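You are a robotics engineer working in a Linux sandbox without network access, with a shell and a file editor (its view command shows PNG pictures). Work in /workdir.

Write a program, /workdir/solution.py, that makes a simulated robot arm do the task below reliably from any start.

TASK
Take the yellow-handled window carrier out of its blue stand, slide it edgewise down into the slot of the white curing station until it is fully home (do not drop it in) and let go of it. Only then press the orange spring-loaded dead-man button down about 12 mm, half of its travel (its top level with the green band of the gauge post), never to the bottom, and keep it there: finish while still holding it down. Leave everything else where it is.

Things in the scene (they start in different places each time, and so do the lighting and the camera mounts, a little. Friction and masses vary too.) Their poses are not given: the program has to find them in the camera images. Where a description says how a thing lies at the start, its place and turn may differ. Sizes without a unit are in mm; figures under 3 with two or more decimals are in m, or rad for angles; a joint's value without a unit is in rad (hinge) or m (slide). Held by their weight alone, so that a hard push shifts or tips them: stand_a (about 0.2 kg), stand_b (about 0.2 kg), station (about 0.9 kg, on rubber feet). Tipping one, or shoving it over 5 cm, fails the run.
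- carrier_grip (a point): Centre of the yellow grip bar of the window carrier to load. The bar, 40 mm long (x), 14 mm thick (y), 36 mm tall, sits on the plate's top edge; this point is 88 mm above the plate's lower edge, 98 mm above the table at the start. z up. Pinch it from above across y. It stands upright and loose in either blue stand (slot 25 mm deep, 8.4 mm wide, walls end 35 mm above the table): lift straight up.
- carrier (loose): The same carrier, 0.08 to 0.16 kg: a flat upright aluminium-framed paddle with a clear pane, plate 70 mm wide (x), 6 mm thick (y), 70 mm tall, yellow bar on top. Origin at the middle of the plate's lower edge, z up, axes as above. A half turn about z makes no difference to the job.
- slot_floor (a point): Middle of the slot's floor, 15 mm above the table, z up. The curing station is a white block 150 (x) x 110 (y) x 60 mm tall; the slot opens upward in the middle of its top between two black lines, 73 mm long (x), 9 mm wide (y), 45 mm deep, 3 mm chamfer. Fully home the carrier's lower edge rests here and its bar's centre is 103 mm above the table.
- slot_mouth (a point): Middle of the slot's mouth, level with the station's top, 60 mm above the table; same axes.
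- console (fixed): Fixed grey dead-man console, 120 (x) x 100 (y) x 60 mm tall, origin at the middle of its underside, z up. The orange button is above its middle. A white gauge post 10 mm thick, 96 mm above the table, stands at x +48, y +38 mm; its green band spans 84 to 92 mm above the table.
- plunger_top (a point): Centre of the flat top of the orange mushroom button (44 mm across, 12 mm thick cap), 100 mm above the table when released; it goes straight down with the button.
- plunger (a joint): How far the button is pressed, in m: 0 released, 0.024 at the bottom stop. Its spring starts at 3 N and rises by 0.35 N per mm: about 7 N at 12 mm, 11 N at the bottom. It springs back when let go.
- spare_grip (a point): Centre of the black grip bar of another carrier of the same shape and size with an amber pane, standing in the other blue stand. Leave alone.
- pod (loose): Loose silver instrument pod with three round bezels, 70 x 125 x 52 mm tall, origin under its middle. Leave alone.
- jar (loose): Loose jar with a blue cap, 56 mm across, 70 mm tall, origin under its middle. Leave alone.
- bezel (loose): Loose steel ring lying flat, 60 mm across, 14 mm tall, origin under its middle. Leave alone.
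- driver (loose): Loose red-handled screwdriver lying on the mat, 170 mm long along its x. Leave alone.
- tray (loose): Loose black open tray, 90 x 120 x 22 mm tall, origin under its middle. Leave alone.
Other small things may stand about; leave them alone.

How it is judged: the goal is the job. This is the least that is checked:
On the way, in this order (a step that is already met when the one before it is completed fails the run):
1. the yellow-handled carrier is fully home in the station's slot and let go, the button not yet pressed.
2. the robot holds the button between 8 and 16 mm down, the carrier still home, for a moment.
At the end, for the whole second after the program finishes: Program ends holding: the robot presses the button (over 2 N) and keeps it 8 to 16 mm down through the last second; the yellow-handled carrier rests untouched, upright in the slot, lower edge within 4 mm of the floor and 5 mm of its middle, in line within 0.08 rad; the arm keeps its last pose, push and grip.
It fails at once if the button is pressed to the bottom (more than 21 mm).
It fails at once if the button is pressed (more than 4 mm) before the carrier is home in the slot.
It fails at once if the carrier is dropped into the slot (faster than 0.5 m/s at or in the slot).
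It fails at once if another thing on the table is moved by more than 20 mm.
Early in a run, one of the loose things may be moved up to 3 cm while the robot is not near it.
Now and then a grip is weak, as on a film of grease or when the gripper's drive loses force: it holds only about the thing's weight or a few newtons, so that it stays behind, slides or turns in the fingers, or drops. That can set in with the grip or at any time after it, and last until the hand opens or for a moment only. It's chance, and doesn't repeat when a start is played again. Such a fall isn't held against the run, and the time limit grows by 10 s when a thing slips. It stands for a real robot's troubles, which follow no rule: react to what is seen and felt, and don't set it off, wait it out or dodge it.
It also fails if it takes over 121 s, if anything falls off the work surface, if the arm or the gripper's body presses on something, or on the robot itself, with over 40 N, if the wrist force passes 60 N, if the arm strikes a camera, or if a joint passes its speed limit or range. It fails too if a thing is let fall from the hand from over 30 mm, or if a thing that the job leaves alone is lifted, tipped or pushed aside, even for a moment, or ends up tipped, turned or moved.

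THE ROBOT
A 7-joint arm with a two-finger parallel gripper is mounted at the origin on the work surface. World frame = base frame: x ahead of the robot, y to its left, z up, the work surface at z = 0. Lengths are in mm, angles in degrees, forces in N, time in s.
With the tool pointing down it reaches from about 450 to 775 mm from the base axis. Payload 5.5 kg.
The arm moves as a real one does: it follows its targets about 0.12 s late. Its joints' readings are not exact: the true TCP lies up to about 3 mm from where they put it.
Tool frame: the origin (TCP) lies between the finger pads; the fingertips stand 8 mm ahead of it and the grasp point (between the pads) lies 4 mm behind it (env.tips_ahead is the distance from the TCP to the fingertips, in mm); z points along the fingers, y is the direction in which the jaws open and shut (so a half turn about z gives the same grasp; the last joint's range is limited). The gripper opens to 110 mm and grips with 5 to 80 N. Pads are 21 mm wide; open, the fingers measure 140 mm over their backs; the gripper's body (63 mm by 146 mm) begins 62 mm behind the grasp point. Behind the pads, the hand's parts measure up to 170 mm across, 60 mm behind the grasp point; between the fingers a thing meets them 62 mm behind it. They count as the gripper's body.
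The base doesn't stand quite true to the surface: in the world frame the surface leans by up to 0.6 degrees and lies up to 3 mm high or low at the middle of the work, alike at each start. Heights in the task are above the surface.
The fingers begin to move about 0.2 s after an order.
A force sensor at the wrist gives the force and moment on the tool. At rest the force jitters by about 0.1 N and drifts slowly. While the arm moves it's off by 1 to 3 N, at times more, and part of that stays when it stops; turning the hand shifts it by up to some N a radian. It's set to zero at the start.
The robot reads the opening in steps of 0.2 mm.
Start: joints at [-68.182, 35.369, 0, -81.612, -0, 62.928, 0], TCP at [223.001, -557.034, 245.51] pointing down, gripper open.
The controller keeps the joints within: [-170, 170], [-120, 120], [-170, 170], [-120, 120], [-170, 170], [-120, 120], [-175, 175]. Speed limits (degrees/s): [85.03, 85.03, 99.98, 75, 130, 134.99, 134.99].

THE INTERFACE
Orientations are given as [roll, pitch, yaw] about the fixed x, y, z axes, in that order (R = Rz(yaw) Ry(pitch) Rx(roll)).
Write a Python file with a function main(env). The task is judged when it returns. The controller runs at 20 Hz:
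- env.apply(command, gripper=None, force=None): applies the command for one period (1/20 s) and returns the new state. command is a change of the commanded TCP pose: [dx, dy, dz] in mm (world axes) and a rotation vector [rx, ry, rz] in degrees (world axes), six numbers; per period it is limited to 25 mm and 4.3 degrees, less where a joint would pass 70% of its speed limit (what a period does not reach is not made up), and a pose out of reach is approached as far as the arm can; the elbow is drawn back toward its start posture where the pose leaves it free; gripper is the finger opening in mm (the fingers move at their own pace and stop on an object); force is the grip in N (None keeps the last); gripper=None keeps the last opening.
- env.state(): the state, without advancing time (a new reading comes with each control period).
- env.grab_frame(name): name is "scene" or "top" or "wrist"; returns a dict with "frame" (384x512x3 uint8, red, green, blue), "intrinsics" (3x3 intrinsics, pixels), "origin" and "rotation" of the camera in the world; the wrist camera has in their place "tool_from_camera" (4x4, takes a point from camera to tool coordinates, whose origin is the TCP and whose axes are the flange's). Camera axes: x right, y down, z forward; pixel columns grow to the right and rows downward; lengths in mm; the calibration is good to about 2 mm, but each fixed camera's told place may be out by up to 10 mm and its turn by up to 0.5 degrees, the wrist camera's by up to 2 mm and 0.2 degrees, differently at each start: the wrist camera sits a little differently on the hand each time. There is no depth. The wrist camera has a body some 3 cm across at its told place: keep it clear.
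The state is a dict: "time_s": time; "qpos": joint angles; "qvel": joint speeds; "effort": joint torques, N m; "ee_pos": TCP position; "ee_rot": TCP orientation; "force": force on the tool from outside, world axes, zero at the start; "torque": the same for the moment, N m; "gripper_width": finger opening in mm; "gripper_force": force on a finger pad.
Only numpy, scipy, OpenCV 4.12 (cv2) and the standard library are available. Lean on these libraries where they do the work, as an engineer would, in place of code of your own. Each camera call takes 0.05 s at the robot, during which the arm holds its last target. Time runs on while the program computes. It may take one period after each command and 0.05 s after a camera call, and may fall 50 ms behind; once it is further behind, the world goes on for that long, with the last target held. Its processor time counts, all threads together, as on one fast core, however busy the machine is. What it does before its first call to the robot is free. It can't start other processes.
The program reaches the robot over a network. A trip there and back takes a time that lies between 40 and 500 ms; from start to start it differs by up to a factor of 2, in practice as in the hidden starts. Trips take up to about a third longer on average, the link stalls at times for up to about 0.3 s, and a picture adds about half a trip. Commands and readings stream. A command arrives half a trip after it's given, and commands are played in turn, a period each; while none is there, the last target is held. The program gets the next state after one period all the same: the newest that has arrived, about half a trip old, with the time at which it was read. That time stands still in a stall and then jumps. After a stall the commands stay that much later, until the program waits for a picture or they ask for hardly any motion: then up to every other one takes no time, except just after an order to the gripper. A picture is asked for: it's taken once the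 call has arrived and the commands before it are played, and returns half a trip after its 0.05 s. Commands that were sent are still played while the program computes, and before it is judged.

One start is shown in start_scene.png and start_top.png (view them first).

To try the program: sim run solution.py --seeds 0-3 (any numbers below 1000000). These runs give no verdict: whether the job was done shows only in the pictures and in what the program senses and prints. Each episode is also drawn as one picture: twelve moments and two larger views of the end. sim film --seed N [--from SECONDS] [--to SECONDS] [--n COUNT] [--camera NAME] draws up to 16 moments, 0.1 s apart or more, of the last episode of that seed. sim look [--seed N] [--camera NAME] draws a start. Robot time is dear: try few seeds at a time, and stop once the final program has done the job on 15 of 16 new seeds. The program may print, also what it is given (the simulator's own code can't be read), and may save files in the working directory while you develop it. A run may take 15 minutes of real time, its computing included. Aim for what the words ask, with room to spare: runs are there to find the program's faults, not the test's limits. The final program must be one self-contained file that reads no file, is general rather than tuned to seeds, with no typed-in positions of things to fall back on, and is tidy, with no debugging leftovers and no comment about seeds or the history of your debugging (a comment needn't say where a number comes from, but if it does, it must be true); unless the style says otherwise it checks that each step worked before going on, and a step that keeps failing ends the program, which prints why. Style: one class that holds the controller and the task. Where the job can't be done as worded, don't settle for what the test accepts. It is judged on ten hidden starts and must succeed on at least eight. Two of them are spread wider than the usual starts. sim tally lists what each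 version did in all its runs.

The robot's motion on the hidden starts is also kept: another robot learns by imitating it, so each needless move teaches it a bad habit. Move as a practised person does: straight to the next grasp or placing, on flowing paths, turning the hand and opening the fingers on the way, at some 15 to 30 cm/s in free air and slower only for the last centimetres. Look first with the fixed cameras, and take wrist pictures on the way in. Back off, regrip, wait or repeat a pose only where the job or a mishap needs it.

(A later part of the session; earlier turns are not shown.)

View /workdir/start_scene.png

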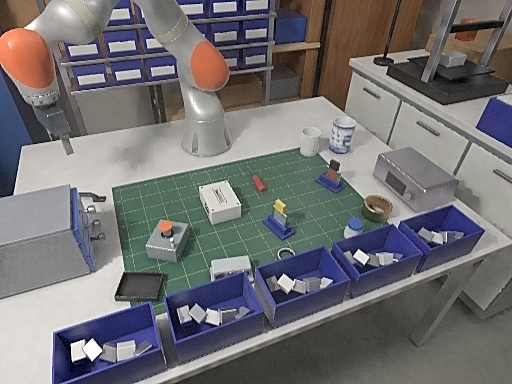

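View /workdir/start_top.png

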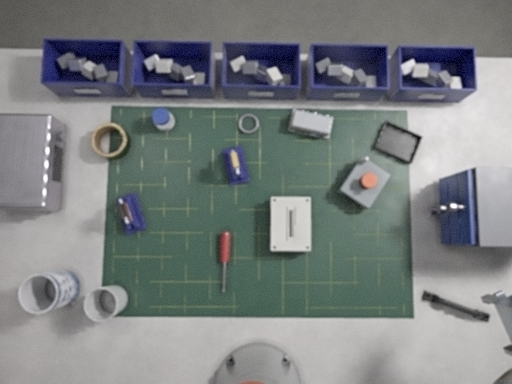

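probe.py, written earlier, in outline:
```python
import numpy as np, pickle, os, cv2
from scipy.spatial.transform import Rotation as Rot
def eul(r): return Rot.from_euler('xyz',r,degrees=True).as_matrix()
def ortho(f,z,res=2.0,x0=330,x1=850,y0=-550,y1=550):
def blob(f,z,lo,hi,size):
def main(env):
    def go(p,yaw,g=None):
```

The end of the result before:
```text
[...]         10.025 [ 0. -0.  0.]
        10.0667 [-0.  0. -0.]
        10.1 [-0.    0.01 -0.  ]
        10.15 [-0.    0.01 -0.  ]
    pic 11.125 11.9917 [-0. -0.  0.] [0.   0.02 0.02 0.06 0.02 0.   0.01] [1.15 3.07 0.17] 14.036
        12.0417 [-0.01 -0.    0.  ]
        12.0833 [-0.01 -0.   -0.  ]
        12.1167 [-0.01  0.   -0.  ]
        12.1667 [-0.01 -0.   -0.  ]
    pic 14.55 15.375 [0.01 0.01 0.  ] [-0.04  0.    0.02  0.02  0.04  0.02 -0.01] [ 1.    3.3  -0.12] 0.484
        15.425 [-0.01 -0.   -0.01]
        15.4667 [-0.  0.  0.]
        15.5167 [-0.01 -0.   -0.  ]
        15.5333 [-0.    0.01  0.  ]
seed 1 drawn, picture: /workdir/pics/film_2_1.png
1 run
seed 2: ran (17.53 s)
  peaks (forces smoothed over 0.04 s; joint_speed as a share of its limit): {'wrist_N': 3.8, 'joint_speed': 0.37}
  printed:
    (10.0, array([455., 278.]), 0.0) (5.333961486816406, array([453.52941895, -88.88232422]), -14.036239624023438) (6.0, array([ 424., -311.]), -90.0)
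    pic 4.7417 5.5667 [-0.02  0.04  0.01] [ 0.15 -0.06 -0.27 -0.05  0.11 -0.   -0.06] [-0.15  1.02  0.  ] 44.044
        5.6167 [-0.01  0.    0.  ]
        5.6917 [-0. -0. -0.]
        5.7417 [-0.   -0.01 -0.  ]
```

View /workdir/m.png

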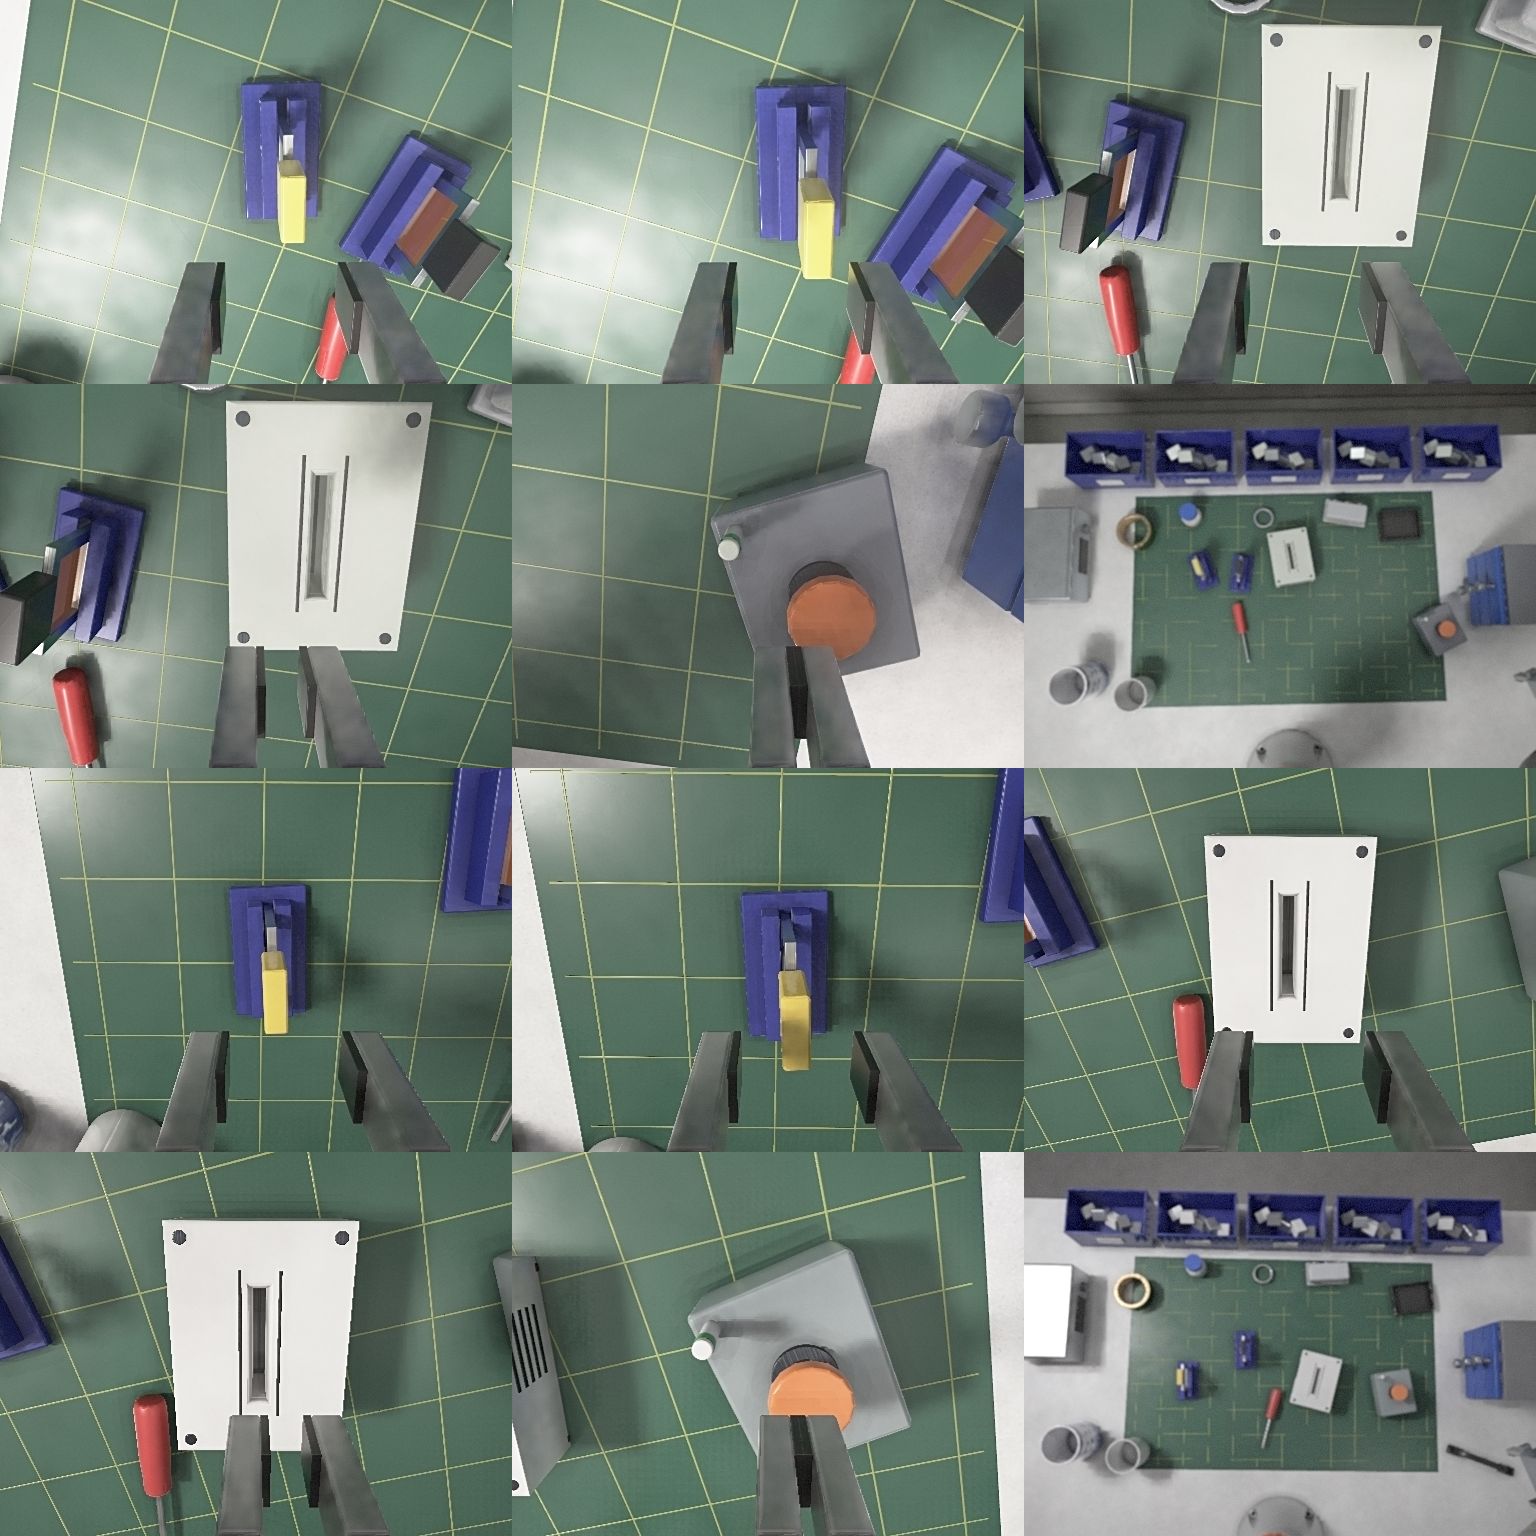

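```bash
cd /workdir; cat > t1.py <<'E'
import cv2,numpy as np,pickle
from probe import eul
rows=[]
for i in (0,1):
    top,pics,log=pickle.load(open(f'data/p{i}.pkl','rb'))
    f,s=pics[1]; a=f['frame'][150:300,230:350] if i==0 else f['frame'][160:310,220:340]
    a=cv2.resize(a,None,fx=4.8,fy=4.8,interpolation=cv2.INTER_CUBIC)
    f,s=pics[2]
    T=np.eye(4);T[:3,:3]=eul(s['ee_rot']);T[:3,3]=s['ee_pos'];C=T@f['tool_from_camera']
    ex,ey=-T[:3,0]*.25,T[:3,1]*.25; o=np.r_[s['ee_pos'][:2],60]-360*ex-300*ey
    H=f['intrinsics']@C[:3,:3].T@np.c_[ey,ex,o-C[:3,3]]
    b=cv2.warpPerspective(f['frame'],H,(600,720),flags=cv2.INTER_CUBIC|cv2.WARP_INVERSE_MAP)
    rows.append(np.hstack([a,b]))
cv2.imwrite('m.png',np.vstack(rows)[...,::-1])
E
python3 t1.py
```

View /workdir/m.png

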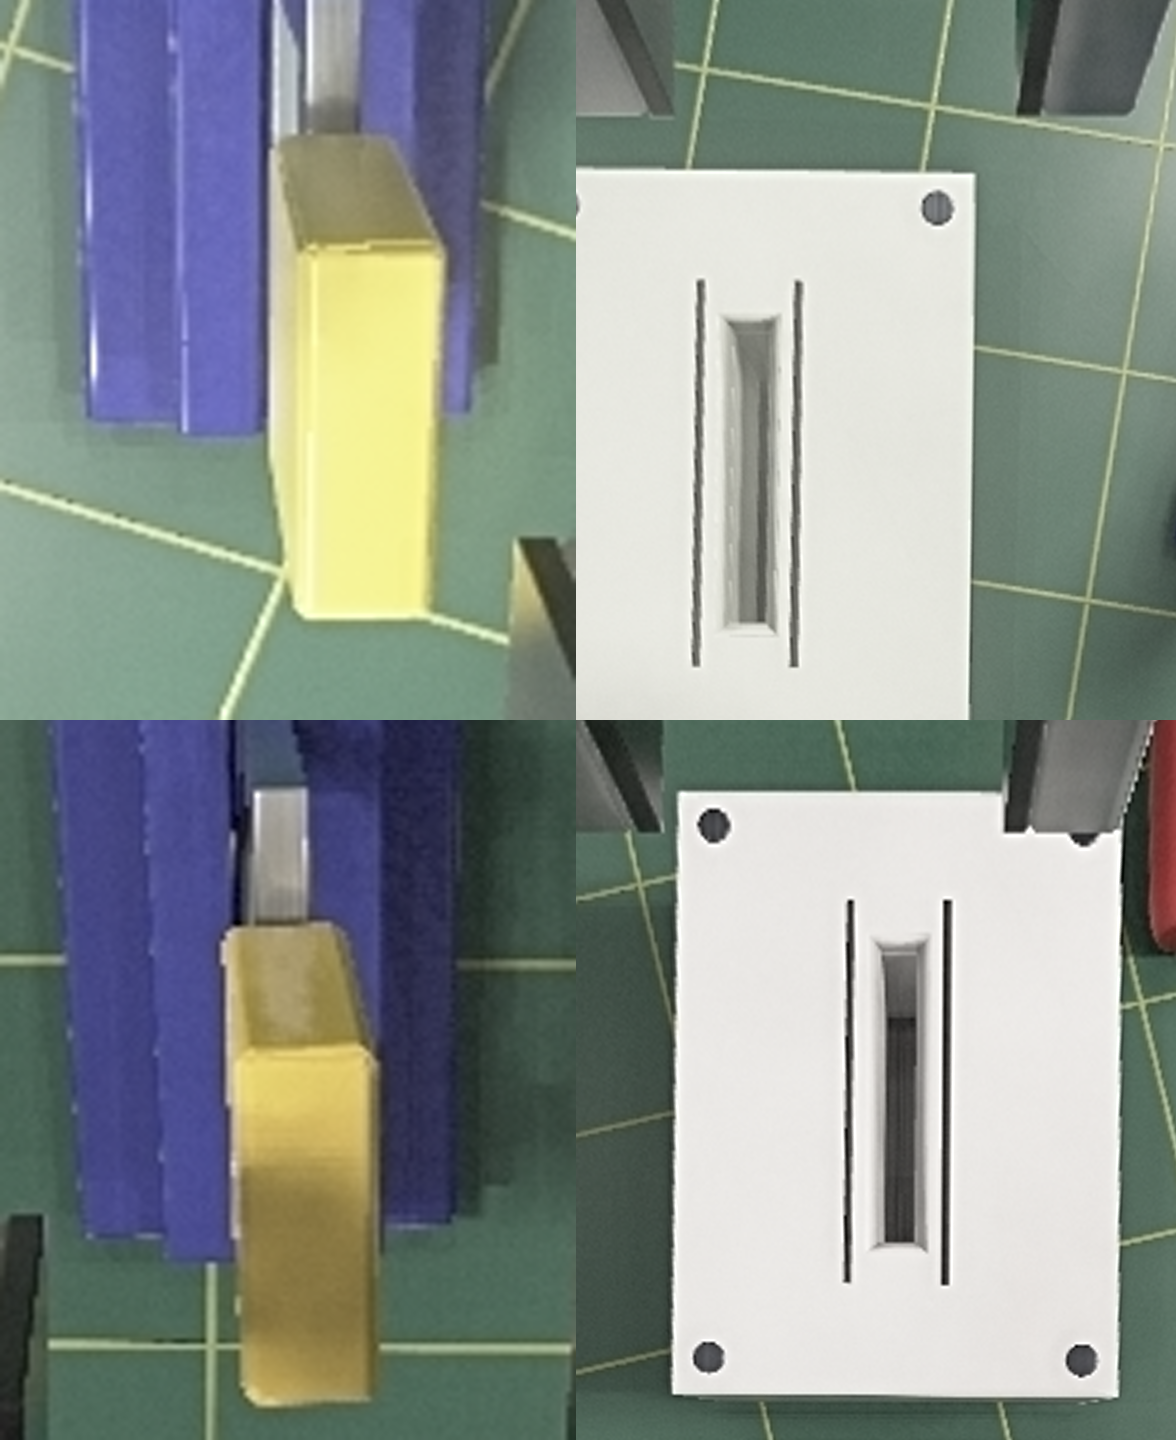

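```bash
cd /workdir; cat > solution.py <<'E'
"""Load the yellow-handled carrier into the curing station, then hold the dead-man button half down.

Lengths are in mm, forces in N. A pose is a 4x4 matrix. A view is (image, 3x4 projection, pose of
the tool when the picture was taken).
"""
import itertools

import cv2
import numpy as np
from scipy.ndimage import gaussian_filter1d, map_coordinates
from scipy.optimize import least_squares
from scipy.spatial.transform import Rotation

DT = 0.05
UP = np.array([0.0, 0.0, 1.0])

# The carrier's frame has its origin in the middle of the plate's lower edge.
BAR_HALF = np.array([20.0, 7.0, 18.0])
BAR_CENTRE = 88.0
STAND_FLOOR = 10.0
STATION_TOP = 60.0
SLOT_DEPTH = 45.0
BUTTON_TOP = 100.0
PRESS_DEPTH = 12.0
SPRING_PRELOAD, SPRING_RATE = 3.0, 0.35

GRASP_HEIGHT = 82.0     # TCP above the carrier's lower edge
GRIP_FORCE = 20.0
OPENING = 40.0
LOOK_HEIGHT = 172.0     # TCP height for the wrist pictures
CARRY_HEIGHT = 225.0    # TCP height at which the carrier clears the spare one
CRUISE, ACCELERATION = 280.0, 600.0
RADIAL_SPEED, TURN_SPEED = 140.0, np.radians(55)


class CarrierLoader:
    """The controller and the task."""

    def __init__(self, env):
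        self.env = env
        self.state = env.state()
        self.target = self.measured_pose()

    # ---------------------------------------------------------------- geometry

    @staticmethod
    def pose(position, yaw=0.0, roll=0.0, pitch=0.0):
        matrix = np.eye(4)
        matrix[:3, :3] = Rotation.from_euler("xyz", [roll, pitch, yaw]).as_matrix()
        matrix[:3, 3] = position
        return matrix

    @staticmethod
    def yaw_of(pose):
        return np.arctan2(pose[1, 0], pose[0, 0])

    @staticmethod
    def transform(matrix, points):
        return points @ matrix[:3, :3].T + matrix[:3, 3]

    def project(self, projection, points):
        pixels = self.transform(projection, points)
        return pixels[..., :2] / pixels[..., 2:]

    def measured_pose(self):
        roll, pitch, yaw = np.radians(self.state["ee_rot"])
        return self.pose(self.state["ee_pos"], yaw, roll, pitch)

    def hand_down(self, position, yaw):
        """Downward tool pose in line with yaw: the half turn that keeps the last joint mid-range."""
        neutral = np.arctan2(position[1], position[0]) + np.pi
        return self.pose(position, neutral + (yaw - neutral + np.pi / 2) % np.pi - np.pi / 2, np.pi)

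    # ------------------------------------------------------------------ motion

    def step(self, pose, opening=None, force=None):
        turn = Rotation.from_matrix(pose[:3, :3] @ self.target[:3, :3].T).as_rotvec(degrees=True)
        self.state = self.env.apply(np.r_[pose[:3, 3] - self.target[:3, 3], turn], opening, force)
        self.target = pose

    @staticmethod
    def rounded_path(corners, radius):
        """Dense path past the corners, which swings round the base and cuts each corner."""
        scale = np.hypot(*corners[0][:2])
        polar = [np.array([np.hypot(x, y), np.arctan2(y, x) * scale, z]) for x, y, z in corners]
        points = [polar[0]]
        u = np.linspace(0, 1, 25)[:, None]
        for before, corner, after in zip(polar, polar[1:], polar[2:]):
            ends = []
            for other in (before, after):
                share = 0.95 if other is polar[0] or other is polar[-1] else 0.5
                ends.append(corner + (other - corner) * min(share, radius / (np.linalg.norm(other - corner) + 1e-9)))
            points.extend((1 - u) ** 2 * ends[0] + 2 * u * (1 - u) * corner + u ** 2 * ends[1])
        points = np.array(points + [polar[-1]])
        along = np.r_[0, np.cumsum(np.linalg.norm(np.diff(points, axis=0), axis=1) + 1e-9)]
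        even = np.linspace(0, along[-1], max(int(along[-1]), 20))
        r, arc, z = (np.interp(even, along, column) for column in points.T)
        return np.c_[r * np.cos(arc / scale), r * np.sin(arc / scale), z]

    def plan(self, goal, via=(), radius=60.0, speed=CRUISE, slow=(), turn_margins=(0.0, 0.0)):
        """Poses, one per period, from the present target to the goal.

        slow lists (from, to, speed) by distance from the goal; turn_margins are the stretches at
        the start and at the end over which the hand does not turn.
        """
        path = self.rounded_path([self.target[:3, 3], *via, goal[:3, 3]], radius)
        gaps = np.linalg.norm(np.diff(path, axis=0), axis=1) + 1e-6
        along = np.r_[0, np.cumsum(gaps)]
        left = along[-1] - along
        turn = Rotation.from_matrix(goal[:3, :3] @ self.target[:3, :3].T).as_rotvec()
        first, last = np.minimum(turn_margins, [0.45 * along[-1], 0.5 * along[-1]])
        u = np.clip((along - first) / (along[-1] - first - last), 0, 1)
        turned = u * u * (3 - 2 * u)

        def slope(values):
            return np.gradient(values, along, axis=0)

        limit = np.minimum.reduce([
            np.full(len(path), speed),
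            RADIAL_SPEED / (np.abs(slope(np.hypot(path[:, 0], path[:, 1]))) + 1e-9),
            TURN_SPEED / (np.linalg.norm(turn) * slope(turned) + 1e-9),
            np.sqrt(1.5 * ACCELERATION / (np.linalg.norm(slope(slope(path)), axis=1) + 1e-9))])
        for far, near, cap in slow:
            zone = (left <= far) & (left >= near)
            limit[zone] = np.minimum(limit[zone], cap)
        limit[[0, -1]] = 0
        gain = 2 * ACCELERATION * along
        rising = np.minimum.accumulate(limit ** 2 - gain) + gain
        falling = np.minimum.accumulate((limit ** 2 + gain)[::-1])[::-1] - gain
        velocity = np.sqrt(np.maximum(np.minimum(rising, falling), 0))
        times = np.r_[0, np.cumsum(2 * gaps / (velocity[1:] + velocity[:-1] + 1e-9))]
        ticks = np.interp(np.arange(-1, times[-1] / DT + 3) * DT, times, along)
        ticks = np.convolve(ticks, np.ones(3) / 3, "valid")[1:]
        poses = np.tile(np.eye(4), (len(ticks), 1, 1))
        poses[:, :3, 3] = np.transpose([np.interp(ticks, along, column) for column in path.T])
        poses[:, :3, :3] = (Rotation.from_rotvec(np.outer(np.interp(ticks, along, turned), turn)).as_matrix()
                            @ self.target[:3, :3])
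        return poses

    def follow(self, poses, opening=None, stop=None):
        """Play the poses; if stop() comes true, brake along the path and return False."""
        for index, pose in enumerate(poses):
            self.step(pose, opening)
            opening = None
            if stop is not None and stop():
                return False
        return True

    def wait(self, done, seconds):
        for _ in range(int(seconds / DT)):
            if done():
                return True
            self.step(self.target)
        return done()

    # ------------------------------------------------------------------ vision

    def look(self, name):
        shot = self.env.grab_frame(name)
        self.state = self.env.state()
        tool = self.measured_pose()
        if name == "wrist":
            camera = tool @ shot["tool_from_camera"]
        else:
            roll, pitch, yaw = np.radians(shot["rotation"])
            camera = self.pose(shot["origin"], yaw, roll, pitch)
        return shot["frame"], shot["intrinsics"] @ np.linalg.inv(camera)[:3], tool

    @staticmethod
    def plan_view(view, height, centre, half_size, step):
        """The picture resampled on a level plane, and the map from its pixels to world points."""
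        to_world = np.array([[step, 0, centre[0] - half_size[0]], [0, step, centre[1] - half_size[1]],
                             [0, 0, height], [0, 0, 1]])
        size = tuple(int(2 * half / step) for half in half_size)
        image = cv2.warpPerspective(view[0], view[1] @ to_world, size,
                                    flags=cv2.INTER_LINEAR | cv2.WARP_INVERSE_MAP)
        return image, lambda pixel: to_world[:3] @ [*pixel, 1]

    def fit_edges(self, feature, projection, start, outline, sigmas, reaches):
        """Refine a pose until the model's outline lies where the feature image falls off.

        outline(pose) gives model points and, for each, a point just outside it. sigmas say how far
        (mm, degrees, in the model's axes) the pose may be from start. Returns the pose and the share
        of the outline that was found.
        """
        def moved(delta):
            return start @ self.pose(delta[:3], *np.radians(delta[[5, 3, 4]]))

        delta, share = np.zeros(6), 0.0
        for reach in reaches:
            points, outside = outline(moved(delta))
            pixels = self.project(projection @ moved(delta), points)
            normals = outside(pixels)
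            offsets = np.arange(-reach - 2, reach + 2.1, 0.5)
            probes = pixels[:, None] + offsets[:, None] * normals[:, None]
            profile = map_coordinates(feature, [probes[..., 1], probes[..., 0]], order=1, cval=np.nan)
            fall = np.nan_to_num(-2 * gaussian_filter1d(profile, 1.4, axis=1, order=1))
            best = 1 + np.argmax((fall * np.exp(-0.5 * (offsets / (reach + 1)) ** 2))[:, 1:-1], axis=1)
            a, b, c = (fall[np.arange(len(best)), best + k] for k in (-1, 0, 1))
            seen = b > 4
            if seen.sum() < 12:
                return start, 0.0
            shift = offsets[best] + 0.5 * np.clip(0.5 * (c - a) / np.maximum(2 * b - a - c, 1e-6), -1, 1)
            found = pixels + shift[:, None] * normals

            def misses(d):
                return np.sum((self.project(projection @ moved(d), points) - found) * normals, axis=1)[seen]

            def residuals(d):
                miss = misses(d)
                return np.r_[miss / np.sqrt(np.hypot(1, miss / (0.2 * reach))), 3 * d / sigmas]

            delta = least_squares(residuals, delta, method="lm", max_nfev=40, ftol=1e-3).x
            share = np.sum(np.abs(misses(delta)) < 1.5) / len(points)
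        return moved(delta), share
E
echo
```

```bash
cd /workdir; python3 - <<'E'
s=open('solution.py').read()
s=s[:s.index('    def fit_edges')]
s+='''    def hide_fingers(self, view, feature):
        """The feature image, blank where the fingers stand in the wrist camera's way."""
        feature = feature.astype(np.float32)
        inner = self.state["gripper_width"] / 2
        for side in (-1, 1):
            box = np.array(list(itertools.product((-11, 11), (side * inner, side * (inner + 15)), (-50, 8))))
            hull = cv2.convexHull(self.project(view[1] @ view[2], box).astype(np.int32))
            cv2.fillConvexPoly(feature, hull, float("nan"))
        return feature

    def silhouette(self, projection, vertices):
        """Edges round a convex body as the camera sees it, the body on their bright side."""
        ring = cv2.convexHull(self.project(projection, vertices).astype(np.float32), returnPoints=False)[:, 0]
        return np.stack([vertices[ring], vertices[np.roll(ring, -1)]], axis=1)

    def fit_edges(self, feature, projection, start, edges_of, sigmas, reaches):
        """Refine a pose until the model's edges lie where the feature image falls off.

        edges_of(projection) gives directed model edges; sigmas say how far (mm, degrees, in the
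        model's axes) the pose may be from start; reaches are the search ranges in pixels, one per
        round. Returns the pose and the share of the visible edge points that agree with it.
        """
        def moved(d):
            return start @ self.pose(d[:3], *np.radians(d[[5, 3, 4]]))

        delta, share = np.zeros(6), 0.0
        for reach in reaches:
            model_view = projection @ moved(delta)
            edges = edges_of(model_view)
            spans = np.diff(self.project(model_view, edges), axis=1)[:, 0]
            lengths = np.linalg.norm(spans, axis=1)
            ends = np.r_[0, np.cumsum(lengths)]
            index, part = np.divmod(np.interp(np.arange(1, ends[-1], 3), ends, np.arange(len(ends))), 1)
            index = index.astype(int)
            points = edges[index, 0] + part[:, None] * (edges[index, 1] - edges[index, 0])
            normals = spans[index, ::-1] * [1, -1] / lengths[index, None]
            pixels = self.project(model_view, points)

            offsets = np.arange(-reach - 1, reach + 1.1, 0.5)
            probes = pixels[:, None] + offsets[:, None] * normals[:, None]
            profile = map_coordinates(feature, [probes[..., 1], probes[..., 0]], order=1, cval=np.nan)
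            visible = np.isfinite(profile).all(axis=1)
            fall = np.nan_to_num(-2 * gaussian_filter1d(profile, 1.4, axis=1, order=1, mode="nearest"))
            best = 1 + np.argmax((fall * np.exp(-0.5 * (offsets / (reach + 1)) ** 2))[:, 1:-1], axis=1)
            a, b, c = (fall[np.arange(len(best)), best + k] for k in (-1, 0, 1))
            seen = visible & (b > 4)
            if seen.sum() < 12:
                return start, 0.0
            shift = offsets[best] + 0.5 * np.clip(0.5 * (c - a) / np.maximum(2 * b - a - c, 1e-6), -1, 1)
            points, found, normals = points[seen], (pixels + shift[:, None] * normals)[seen], normals[seen]

            def misses(d):
                return np.sum((self.project(projection @ moved(d), points) - found) * normals, axis=1)

            def residuals(d):
                miss = misses(d)
                return np.r_[miss / np.sqrt(np.hypot(1, miss / (0.2 * reach))), 2 * d / sigmas]

            delta = least_squares(residuals, delta, max_nfev=8, ftol=1e-3).x
            share = np.sum(np.abs(misses(delta)) < 1.5) / visible.sum()
        return moved(delta), share

    @staticmethod
    def colour_blobs(image, colour):
        """Convex outlines of the patches of one colour, thin lines left out."""
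        mask = cv2.inRange(cv2.cvtColor(cv2.GaussianBlur(image, (3, 3), 0), cv2.COLOR_RGB2HSV), *colour)
        mask = cv2.morphologyEx(mask, cv2.MORPH_OPEN, np.ones((3, 3), np.uint8))
        mask = cv2.morphologyEx(mask, cv2.MORPH_CLOSE, np.ones((3, 3), np.uint8))
        contours, _ = cv2.findContours(mask, cv2.RETR_EXTERNAL, cv2.CHAIN_APPROX_SIMPLE)
        return [cv2.convexHull(contour) for contour in contours if cv2.contourArea(contour) > 15]

    def spot_bar(self, view, centre, half_size, step):
        """Rough pose of the carrier in its stand: a bar-sized yellow patch with blue round it."""
        image, to_world = self.plan_view(view, STAND_FLOOR + BAR_CENTRE, centre, half_size, step)
        blue = cv2.inRange(cv2.cvtColor(image, cv2.COLOR_RGB2HSV), *BLUE)
        blue = cv2.blur(blue, (int(70 / step),) * 2) / 255
        best, best_score = None, 0.03
        for blob in self.colour_blobs(image, YELLOW):
            m = cv2.moments(blob)
            x, y = m["m10"] / m["m00"], m["m01"] / m["m00"]
            area = m["m00"] * step ** 2
            score = blue[int(y), int(x)] * np.exp(-np.log(area / 750) ** 2)
            if score > best_score:
                yaw = 0.5 * np.arctan2(2 * m["mu11"], m["mu20"] - m["mu02"])
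                best, best_score = self.pose(to_world((x, y)) - BAR_CENTRE * UP, yaw), score
        return best

    def spot_station(self, view, centre, half_size, yaws):
        """Rough pose of the slot's mouth, by matching a drawing of the station's top."""
        step, size = 3.0, 71
        image, to_world = self.plan_view(view, STATION_TOP, centre, half_size, step)
        whiteness = image.min(axis=2)
        x, y = np.meshgrid(*[(np.arange(size) - size // 2) * step] * 2)
        best, best_score = None, 0.45
        for yaw in yaws:
            u, v = np.abs(x * np.cos(yaw) + y * np.sin(yaw)), np.abs(y * np.cos(yaw) - x * np.sin(yaw))
            drawing = 200 * ((u < 75) & (v < 55)) - 120 * ((u < 38) & (v < 6))
            match = cv2.matchTemplate(whiteness, drawing.astype(np.uint8), cv2.TM_CCOEFF_NORMED)
            _, score, _, corner = cv2.minMaxLoc(match)
            if score > best_score:
                best, best_score = self.pose(to_world(np.add(corner, size // 2)), yaw), score
        return best

    def spot_button(self, view, centre, half_size, step):
        """Rough pose of the button's top: the orange patch most like a 44 mm disc."""
        image, to_world = self.plan_view(view, BUTTON_TOP, centre, half_size, step)
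        best, best_error = None, 24.0
        for blob in self.colour_blobs(image, ORANGE):
            middle, sides, _ = cv2.minAreaRect(blob)
            error = np.abs(np.multiply(sides, step) - 44).sum()
            if error < best_error:
                best, best_error = self.pose(to_world(middle)), error
        return best

    def fit_bar(self, view, start, sigmas, reaches):
        red, green, blue = cv2.split(view[0].astype(np.float32))
        return self.fit_edges(self.hide_fingers(view, np.clip(np.minimum(red, green) - blue, 0, None)), view[1], start,
                              lambda projection: self.silhouette(projection, BAR_VERTICES), sigmas, reaches)

    def fit_station(self, view, start):
        feature = self.hide_fingers(view, view[0].min(axis=2))
        pose, _ = self.fit_edges(feature, view[1], start, lambda _: STATION_RIM, (6, 6, 3, 0.2, 0.2, 5), (12, 5))
        return self.fit_edges(feature, view[1], pose, lambda _: STATION_EDGES, (3, 3, 3, 0.3, 0.3, 2), (3, 2))

    def fit_button(self, view, start):
        red, green, _ = cv2.split(view[0].astype(np.float32))
        return self.fit_edges(self.hide_fingers(view, red - green), view[1], start,
                              lambda projection: self.silhouette(projection, CAP_VERTICES),
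                              (8, 8, 3, 0.1, 0.1, 0.1), (12, 5, 3))
'''
s=s.replace('''

class CarrierLoader''','''
YELLOW = (18, 50, 90), (33, 255, 255)   # HSV ranges
ORANGE = (5, 75, 80), (16, 255, 255)
BLUE = (105, 70, 25), (135, 255, 255)


def chamfered_box(half, chamfer):
    signs = np.array(list(itertools.product((-1, 1), repeat=3)))
    return np.vstack([signs * (half - chamfer * (1 - axis)) for axis in np.eye(3)])


def circle(x, y, z, radius, count):
    angles = np.arange(count) * 2 * np.pi / count
    return np.c_[x + radius * np.cos(angles), y + radius * np.sin(angles), np.full(count, z)]


def rectangle(y, half_x, half_y):
    return np.array([[half_x, y + half_y, 0], [-half_x, y + half_y, 0], [-half_x, y - half_y, 0],
                     [half_x, y - half_y, 0]], float)


def loop_edges(points):
    return np.stack([points, np.roll(points, -1, axis=0)], axis=1)


BAR_VERTICES = chamfered_box(BAR_HALF, 1.2) + BAR_CENTRE * UP
CAP_VERTICES = np.vstack([circle(0, 0, z, radius, 24) for z, radius in ((0, 21), (-1.5, 22), (-11, 22))])
# The station's top: its rim, the two black lines and the four screws.
STATION_RIM = loop_edges(rectangle(0, 75, 55)[::-1])
STATION_EDGES = np.vstack([STATION_RIM]
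                          + [loop_edges(rectangle(y, 48, 1)) for y in (-12, 12)]
                          + [loop_edges(circle(x, y, 0, 4, 12)) for x in (-66, 66) for y in (-46, 46)])


class CarrierLoader''')
open('solution.py','w').write(s)
E
cat > off.py <<'E'
import numpy as np,cv2,pickle,time
import solution as S
np.set_printoptions(precision=2,suppress=True,linewidth=160)
class Fake:
    def __init__(s,f,st): s.f,s.st=f,st
    def state(s): return s.st
    def grab_frame(s,n): return s.f
def mk(f,st):
    c=S.CarrierLoader(Fake(f,st)); return c,c.look('wrist' if 'tool_from_camera' in f else 'top')
def show(p): return None if p is None else np.r_[p[:3,3],S.Rotation.from_matrix(p[:3,:3]).as_euler('xyz',degrees=True)]
def draw(c,v,pose,edges,k=2,im=None):
    if im is None: im=cv2.resize(v[0][...,::-1],None,fx=k,fy=k,interpolation=cv2.INTER_CUBIC)
    for a,b in ((c.project(v[1]@pose,edges)+.5)*k-.5)*16: cv2.line(im,tuple(a.astype(int)),tuple(b.astype(int)),(0,0,255),1,cv2.LINE_AA,4)
    return im
E
cat > t2.py <<'E'
from off import *
ims=[]
for i in (0,1):
    top,pics,log=pickle.load(open(f'data/p{i}.pkl','rb'))
    c,v=mk(top,pics[0][1]); t=time.process_time()
    A=((560,0),(320,620))
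    print('top',show(c.spot_bar(v,*A,2)),show(c.spot_station(v,*A,np.radians(np.arange(-90,90,6)))),show(c.spot_button(v,*A,2)),time.process_time()-t)
    for j,(f,s) in enumerate(pics):
        c,v=mk(f,s);p=s['ee_pos']; t=time.process_time()
        if j<2:
            r=c.spot_bar(v,p,(90,90),1); q,sh=c.fit_bar(v,r,(8,8,3,.1,.1,10),(10,5,3)); e=c.silhouette(v[1]@q,S.BAR_VERTICES)
        elif j<4:
            r=c.spot_station(v,p,(170,170),c.yaw_of(v[2])+np.pi+np.radians(np.arange(-12,13,3))); q,sh=c.fit_station(v,r); e=S.STATION_EDGES
        else:
            r=c.spot_button(v,p,(90,90),1); q,sh=c.fit_button(v,r); e=c.silhouette(v[1]@q,S.CAP_VERTICES)
        print(j,show(r),show(q),round(sh,2),round(time.process_time()-t,3))
        if j in(1,3,4): ims.append(draw(c,v,q,e)[:,300:900])
cv2.imwrite('m.png',np.vstack([np.hstack(ims[:3]),np.hstack(ims[3:])]))
E
python3 t2.py
```

View /workdir/m.png

```text
top [568.97 254.05  10.     0.     0.    19.86] [597.  -2.  60.   0.   0.   6.] [ 387. -411.  100.    0.    0.    0.] 0.12847317300000016
0 [571.91 242.86  10.     0.     0.    21.45] [573.28 244.41   8.05  -0.01   0.    20.45] 0.73 0.063
1 [572.4  240.5   10.     0.     0.    21.99] [573.92 242.05   6.93  -0.01  -0.    20.55] 0.83 0.027
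2 [628.32 -30.3   60.     0.     0.     8.62] [631.06 -28.06  64.66  -0.11  -0.24   7.94] 1.0 0.141
3 [631.32 -24.32  60.     0.     0.     8.62] [631.67 -23.15  62.35  -0.06  -0.32   8.15] 0.99 0.098
4 [ 394.03 -429.85  100.      0.      0.      0.  ] [ 389.33 -431.21   98.06    0.     -0.      0.  ] 1.0 0.064
top [456.23 280.81  10.     0.     0.     6.26] [453. -89.  60.   0.   0. -12.] [ 424. -310.  100.    0.    0.    0.] 0.09084362800000001
0 [442.66 278.02  10.     0.     0.     2.54] [444.91 278.84   7.8   -0.01   0.     4.05] 0.88 0.042
1 [445.3  276.02  10.     0.     0.     3.41] [446.56 276.69   6.9   -0.01   0.     3.56] 0.75 0.025
2 [457.53 -84.88  60.     0.     0.   -14.04] [458.65 -84.67  62.77   0.01  -0.3  -14.48] 1.0 0.074
3 [460.52 -81.89  60.     0.     0.   -14.04] [460.21 -80.87  60.35  -0.07  -0.33 -14.33] 1.0 0.074
4 [ 420.49 -321.49  100.      0.      0.      0.  ] [ 411.6  -318.39   98.85    0.      0.     -0.  ] 0.98 0.047
```

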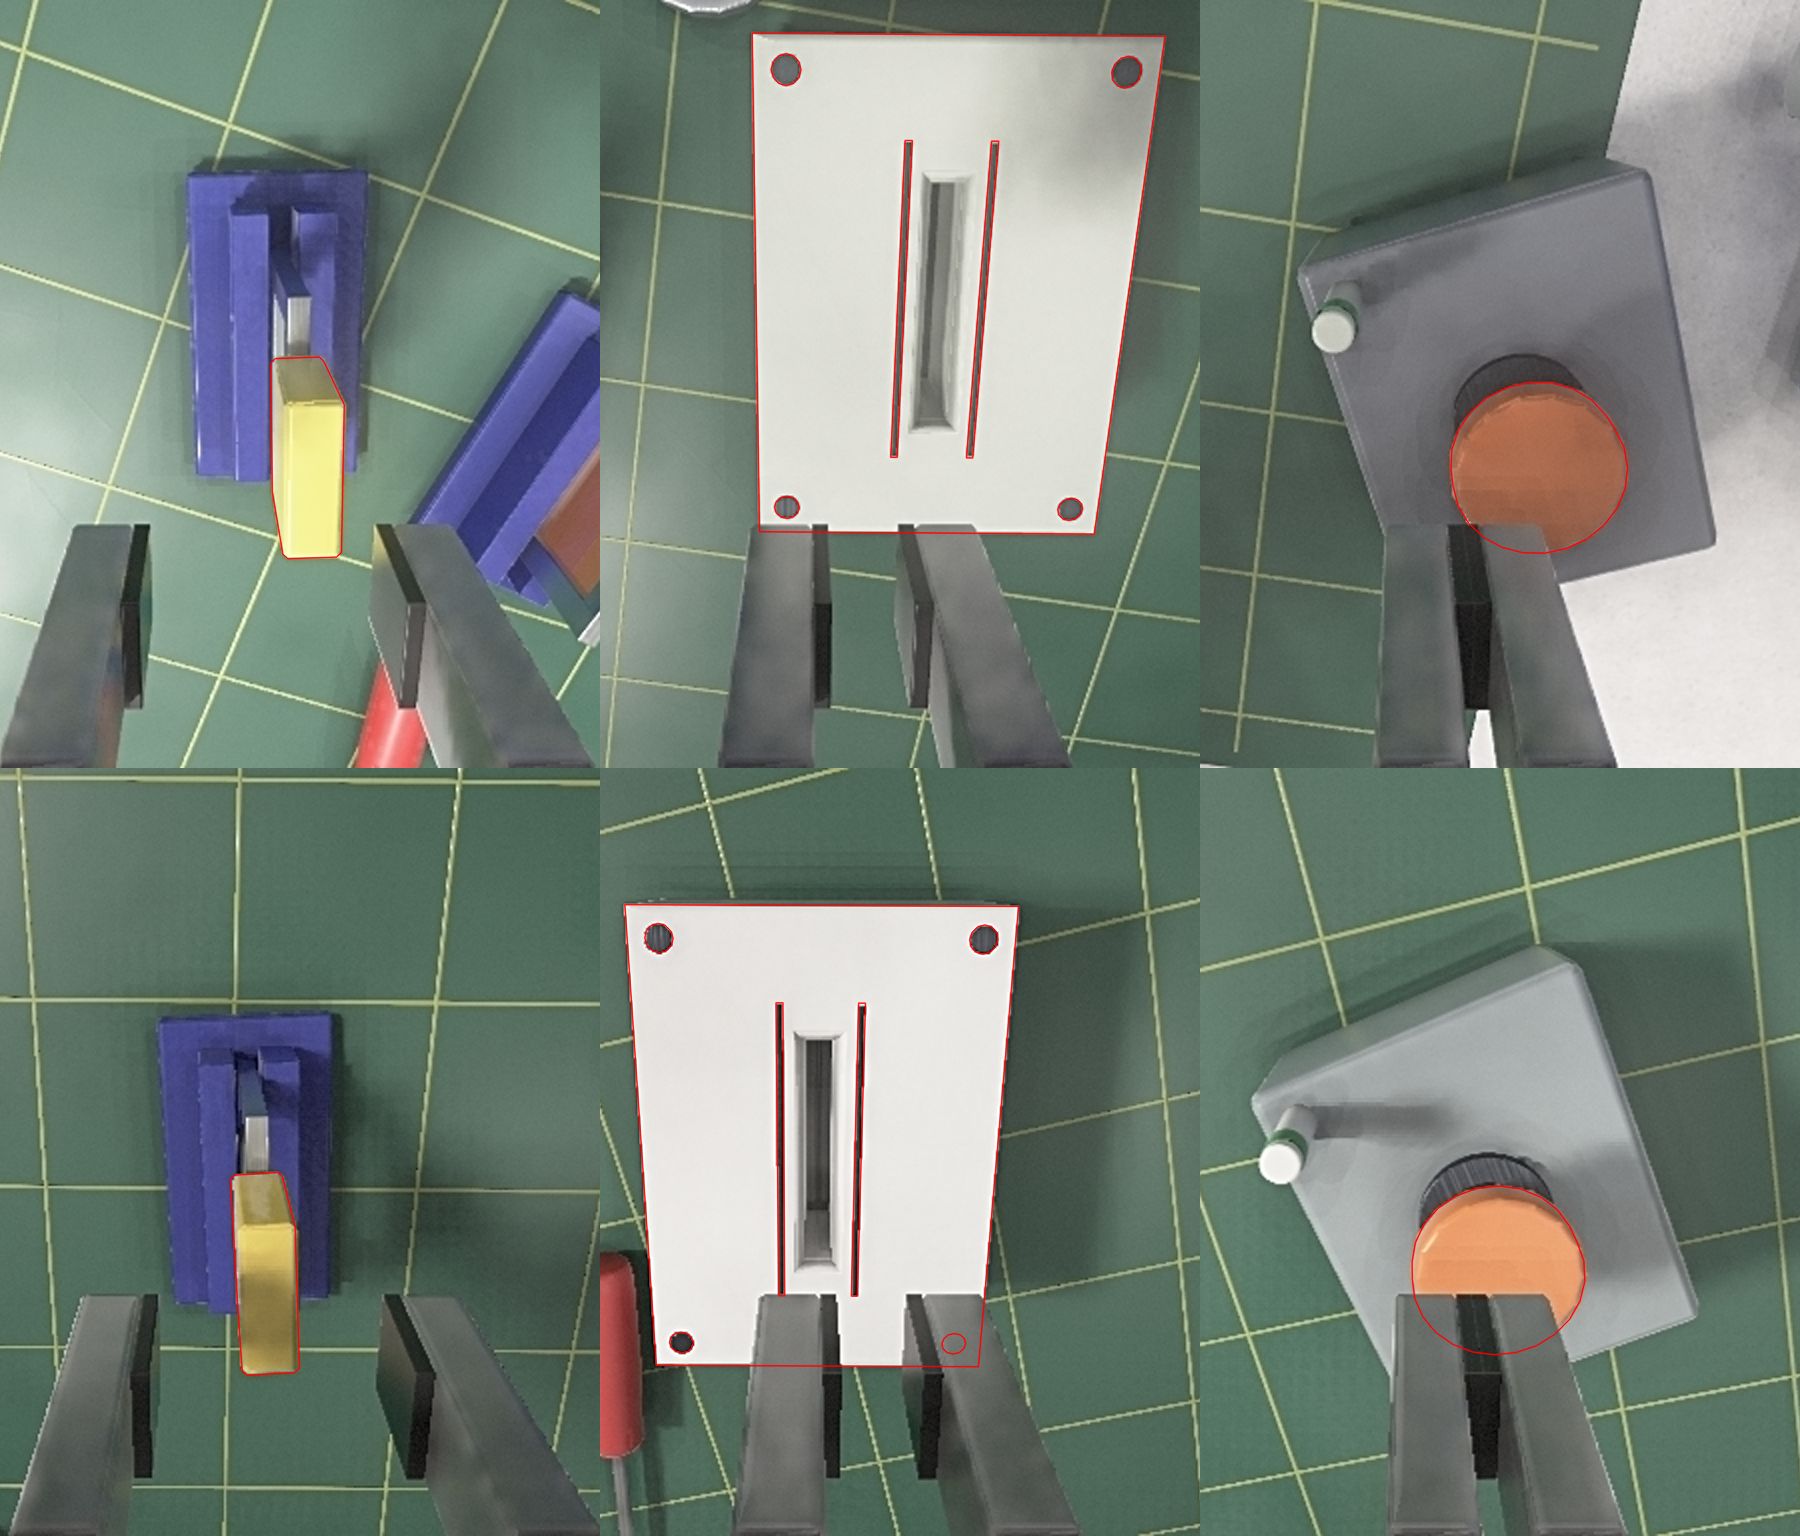

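```bash
cd /workdir; cat > t3.py <<'E'
from off import *
top,pics,log=pickle.load(open('data/p0.pkl','rb'))
q=np.array([l[0] for l in log]);p=np.array([l[1]['ee_pos'] for l in log]);t=np.array([l[1]['time_s'] for l in log]);F=np.array([l[1]['force'] for l in log])
for i in list(range(0,22))+list(range(76,112)): print(i,round(t[i],3),q[i],p[i],F[i],log[i][1]['gripper_width'])
E
python3 t3.py
```

```text
0 0.542 [ 223.37 -556.89  245.49] [ 223.   -557.03  245.51] [ 0.1   0.21 -0.04] 110.594
1 0.592 [ 224.48 -556.48  245.42] [ 223.   -557.04  245.51] [-0.13 -0.06 -0.01] 110.594
2 0.642 [ 226.29 -555.78  245.31] [ 223.   -557.03  245.5 ] [-0.04  0.08  0.11] 110.594
3 0.667 [ 228.8  -554.81  245.15] [ 223.   -557.04  245.51] [-0.18  0.1   0.05] 110.594
4 0.717 [ 231.98 -553.56  244.96] [ 222.99 -557.04  245.51] [-0.06 -0.04  0.08] 110.594
5 0.767 [ 235.81 -552.03  244.72] [ 223.   -557.04  245.51] [0.1  0.12 0.11] 110.594
6 0.85 [ 240.26 -550.21  244.44] [ 223.01 -557.03  245.51] [-0.05  0.03  0.19] 110.594
7 0.9 [ 245.32 -548.09  244.13] [ 223.   -557.03  245.51] [-0.01 -0.06 -0.04] 110.594
8 0.933 [ 250.95 -545.66  243.77] [ 223.   -557.03  245.51] [-0.13  0.24  0.01] 110.594
9 0.933 [ 257.14 -542.92  243.38] [ 223.   -557.03  245.51] [-0.13  0.24  0.01] 110.594
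10 0.975 [ 263.86 -539.85  242.96] [ 223.01 -557.03  245.51] [-0.03 -0.1  -0.21] 110.594
11 1.025 [ 271.07 -536.44  242.5 ] [ 223.   -557.03  245.51] [-0.18  0.02 -0.16] 110.594
12 1.108 [ 278.76 -532.67  242.01] [ 223.1  -557.    245.51] [-0.46  0.1   0.02] 110.594
13 1.158 [ 286.89 -528.54  241.49] [ 223.5  -556.86  245.49] [-0.78 -0.26 -0.13] 110.594
14 1.208 [ 295.43 -524.03  240.93] [ 224.33 -556.55  245.43] [-0.47 -0.1  -0.37] 110.594
15 1.25 [ 304.35 -519.13  240.35] [ 225.54 -556.08  245.35] [-0.51 -0.24  0.24] 107.44800000000001
16 1.3 [ 313.63 -513.82  239.74] [ 227.62 -555.28  245.23] [-0.8  -0.26  0.72] 93.41199999999999
17 1.392 [ 323.23 -508.1   239.1 ] [ 233.16 -553.09  244.88] [-0.07 -0.14 -0.03] 58.806
18 1.442 [ 333.11 -501.94  238.43] [ 237.11 -551.51  244.64] [ 0.37  0.2  -0.43] 49.126000000000005
19 1.467 [ 343.25 -495.35  237.74] [ 239.32 -550.6   244.5 ] [-0.25  0.4  -0.49] 46.94799999999999
20 1.475 [ 353.61 -488.31  237.02] [ 240.08 -550.29  244.46] [-0.08  0.38  0.26] 46.464
21 1.492 [ 364.15 -480.82  236.28] [ 241.67 -549.63  244.35] [-0.62  0.17  0.35] 45.738
76 4.292 [574.77 228.18 191.38] [608.46  94.78 199.1 ] [1.74 3.61 0.28] 44.044
77 4.325 [572.76 233.46 191.07] [607.21 103.48 198.61] [1.47 3.48 0.07] 44.044
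78 4.375 [570.96 238.08 190.79] [605.16 116.15 197.89] [1.85 3.53 1.31] 44.044
79 4.425 [569.38 242.02 190.55] [602.92 128.38 197.19] [1.16 2.8  0.98] 44.044
80 4.442 [568.06 245.29 190.36] [602.15 132.33 196.97] [0.97 3.37 0.64] 44.044
81 4.492 [567.   247.85 190.2 ] [599.71 143.9  196.3 ] [0.98 4.74 0.61] 44.044
82 4.542 [566.23 249.7  190.09] [597.18 154.94 195.67] [1.73 3.92 0.83] 44.044
83 4.692 [565.76 250.82 190.02] [589.22 184.87 193.94] [ 1.66  3.04 -0.76] 44.044
84 4.742 [565.6 251.2 190. ] [586.57 193.66 193.41] [1.7  4.03 0.05] 44.044
85 5.792 [565.6  251.2  189.71] [565.59 251.2  190.  ] [ 0.58  3.59 -0.03] 44.044
86 5.842 [565.6  251.2  188.88] [565.6 251.2 190. ] [0.93 3.51 0.14] 44.044
87 5.892 [565.6  251.2  187.57] [565.6 251.2 190. ] [ 0.55  3.75 -0.04] 44.044
88 5.9 [565.6  251.2  185.84] [565.6 251.2 190. ] [0.74 3.75 0.2 ] 44.044
89 5.95 [565.6  251.2  183.75] [565.6 251.2 190. ] [ 0.59  3.81 -0.05] 44.044
90 6.0 [565.6  251.2  181.36] [565.6  251.21 190.01] [0.37 3.53 0.16] 44.044
91 6.092 [565.6  251.2  178.73] [565.61 251.16 189.99] [0.65 3.86 0.01] 44.044
92 6.142 [565.6  251.2  175.92] [565.6  251.18 190.  ] [0.5  3.73 0.17] 44.044
93 6.192 [565.6  251.2  172.99] [565.6 251.2 190. ] [ 0.74  3.69 -0.01] 44.044
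94 6.242 [565.6 251.2 170. ] [565.6  251.19 190.  ] [0.69 3.6  0.08] 44.044
95 6.292 [565.6  251.2  167.01] [565.6  251.19 190.  ] [0.66 3.87 0.09] 44.044
96 6.35 [565.6  251.2  164.08] [565.6  251.2  189.95] [0.62 3.53 0.  ] 44.044
97 6.4 [565.6  251.2  161.27] [565.61 251.21 189.73] [0.58 3.81 0.62] 44.044
98 6.45 [565.6  251.2  158.64] [565.63 251.21 189.14] [0.79 3.7  0.33] 44.044
99 6.5 [565.6  251.2  156.25] [565.64 251.21 188.12] [0.88 3.54 0.3 ] 44.044
100 6.55 [565.6  251.2  154.16] [565.64 251.22 186.67] [0.81 4.27 0.59] 44.044
101 6.575 [565.6  251.2  152.43] [565.64 251.23 185.81] [0.3  4.15 0.79] 44.044
102 6.625 [565.6  251.2  151.12] [565.63 251.22 183.79] [0.99 4.08 0.34] 44.044
103 6.675 [565.6  251.2  150.29] [565.63 251.22 181.48] [0.47 3.52 0.31] 44.044
104 6.75 [565.6 251.2 150. ] [565.62 251.23 177.57] [0.95 3.87 0.4 ] 44.044
105 7.783 [565.9  250.34 150.17] [565.6  251.21 150.01] [0.51 3.65 0.03] 44.044
106 7.842 [566.76 247.84 150.68] [565.59 251.21 150.  ] [0.55 3.92 0.16] 44.044
107 7.892 [568.12 243.82 151.49] [565.59 251.2  150.  ] [0.64 3.67 0.15] 44.044
108 7.917 [569.91 238.39 152.59] [565.59 251.21 150.  ] [0.45 3.8  0.11] 44.044
109 7.967 [572.04 231.67 153.95] [565.6 251.2 150. ] [0.78 3.74 0.17] 44.044
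110 8.017 [574.45 223.76 155.54] [565.6 251.2 150. ] [0.56 3.77 0.35] 44.044
111 8.075 [577.03 214.79 157.33] [565.6 251.2 150. ] [0.62 3.82 0.22] 44.044
```

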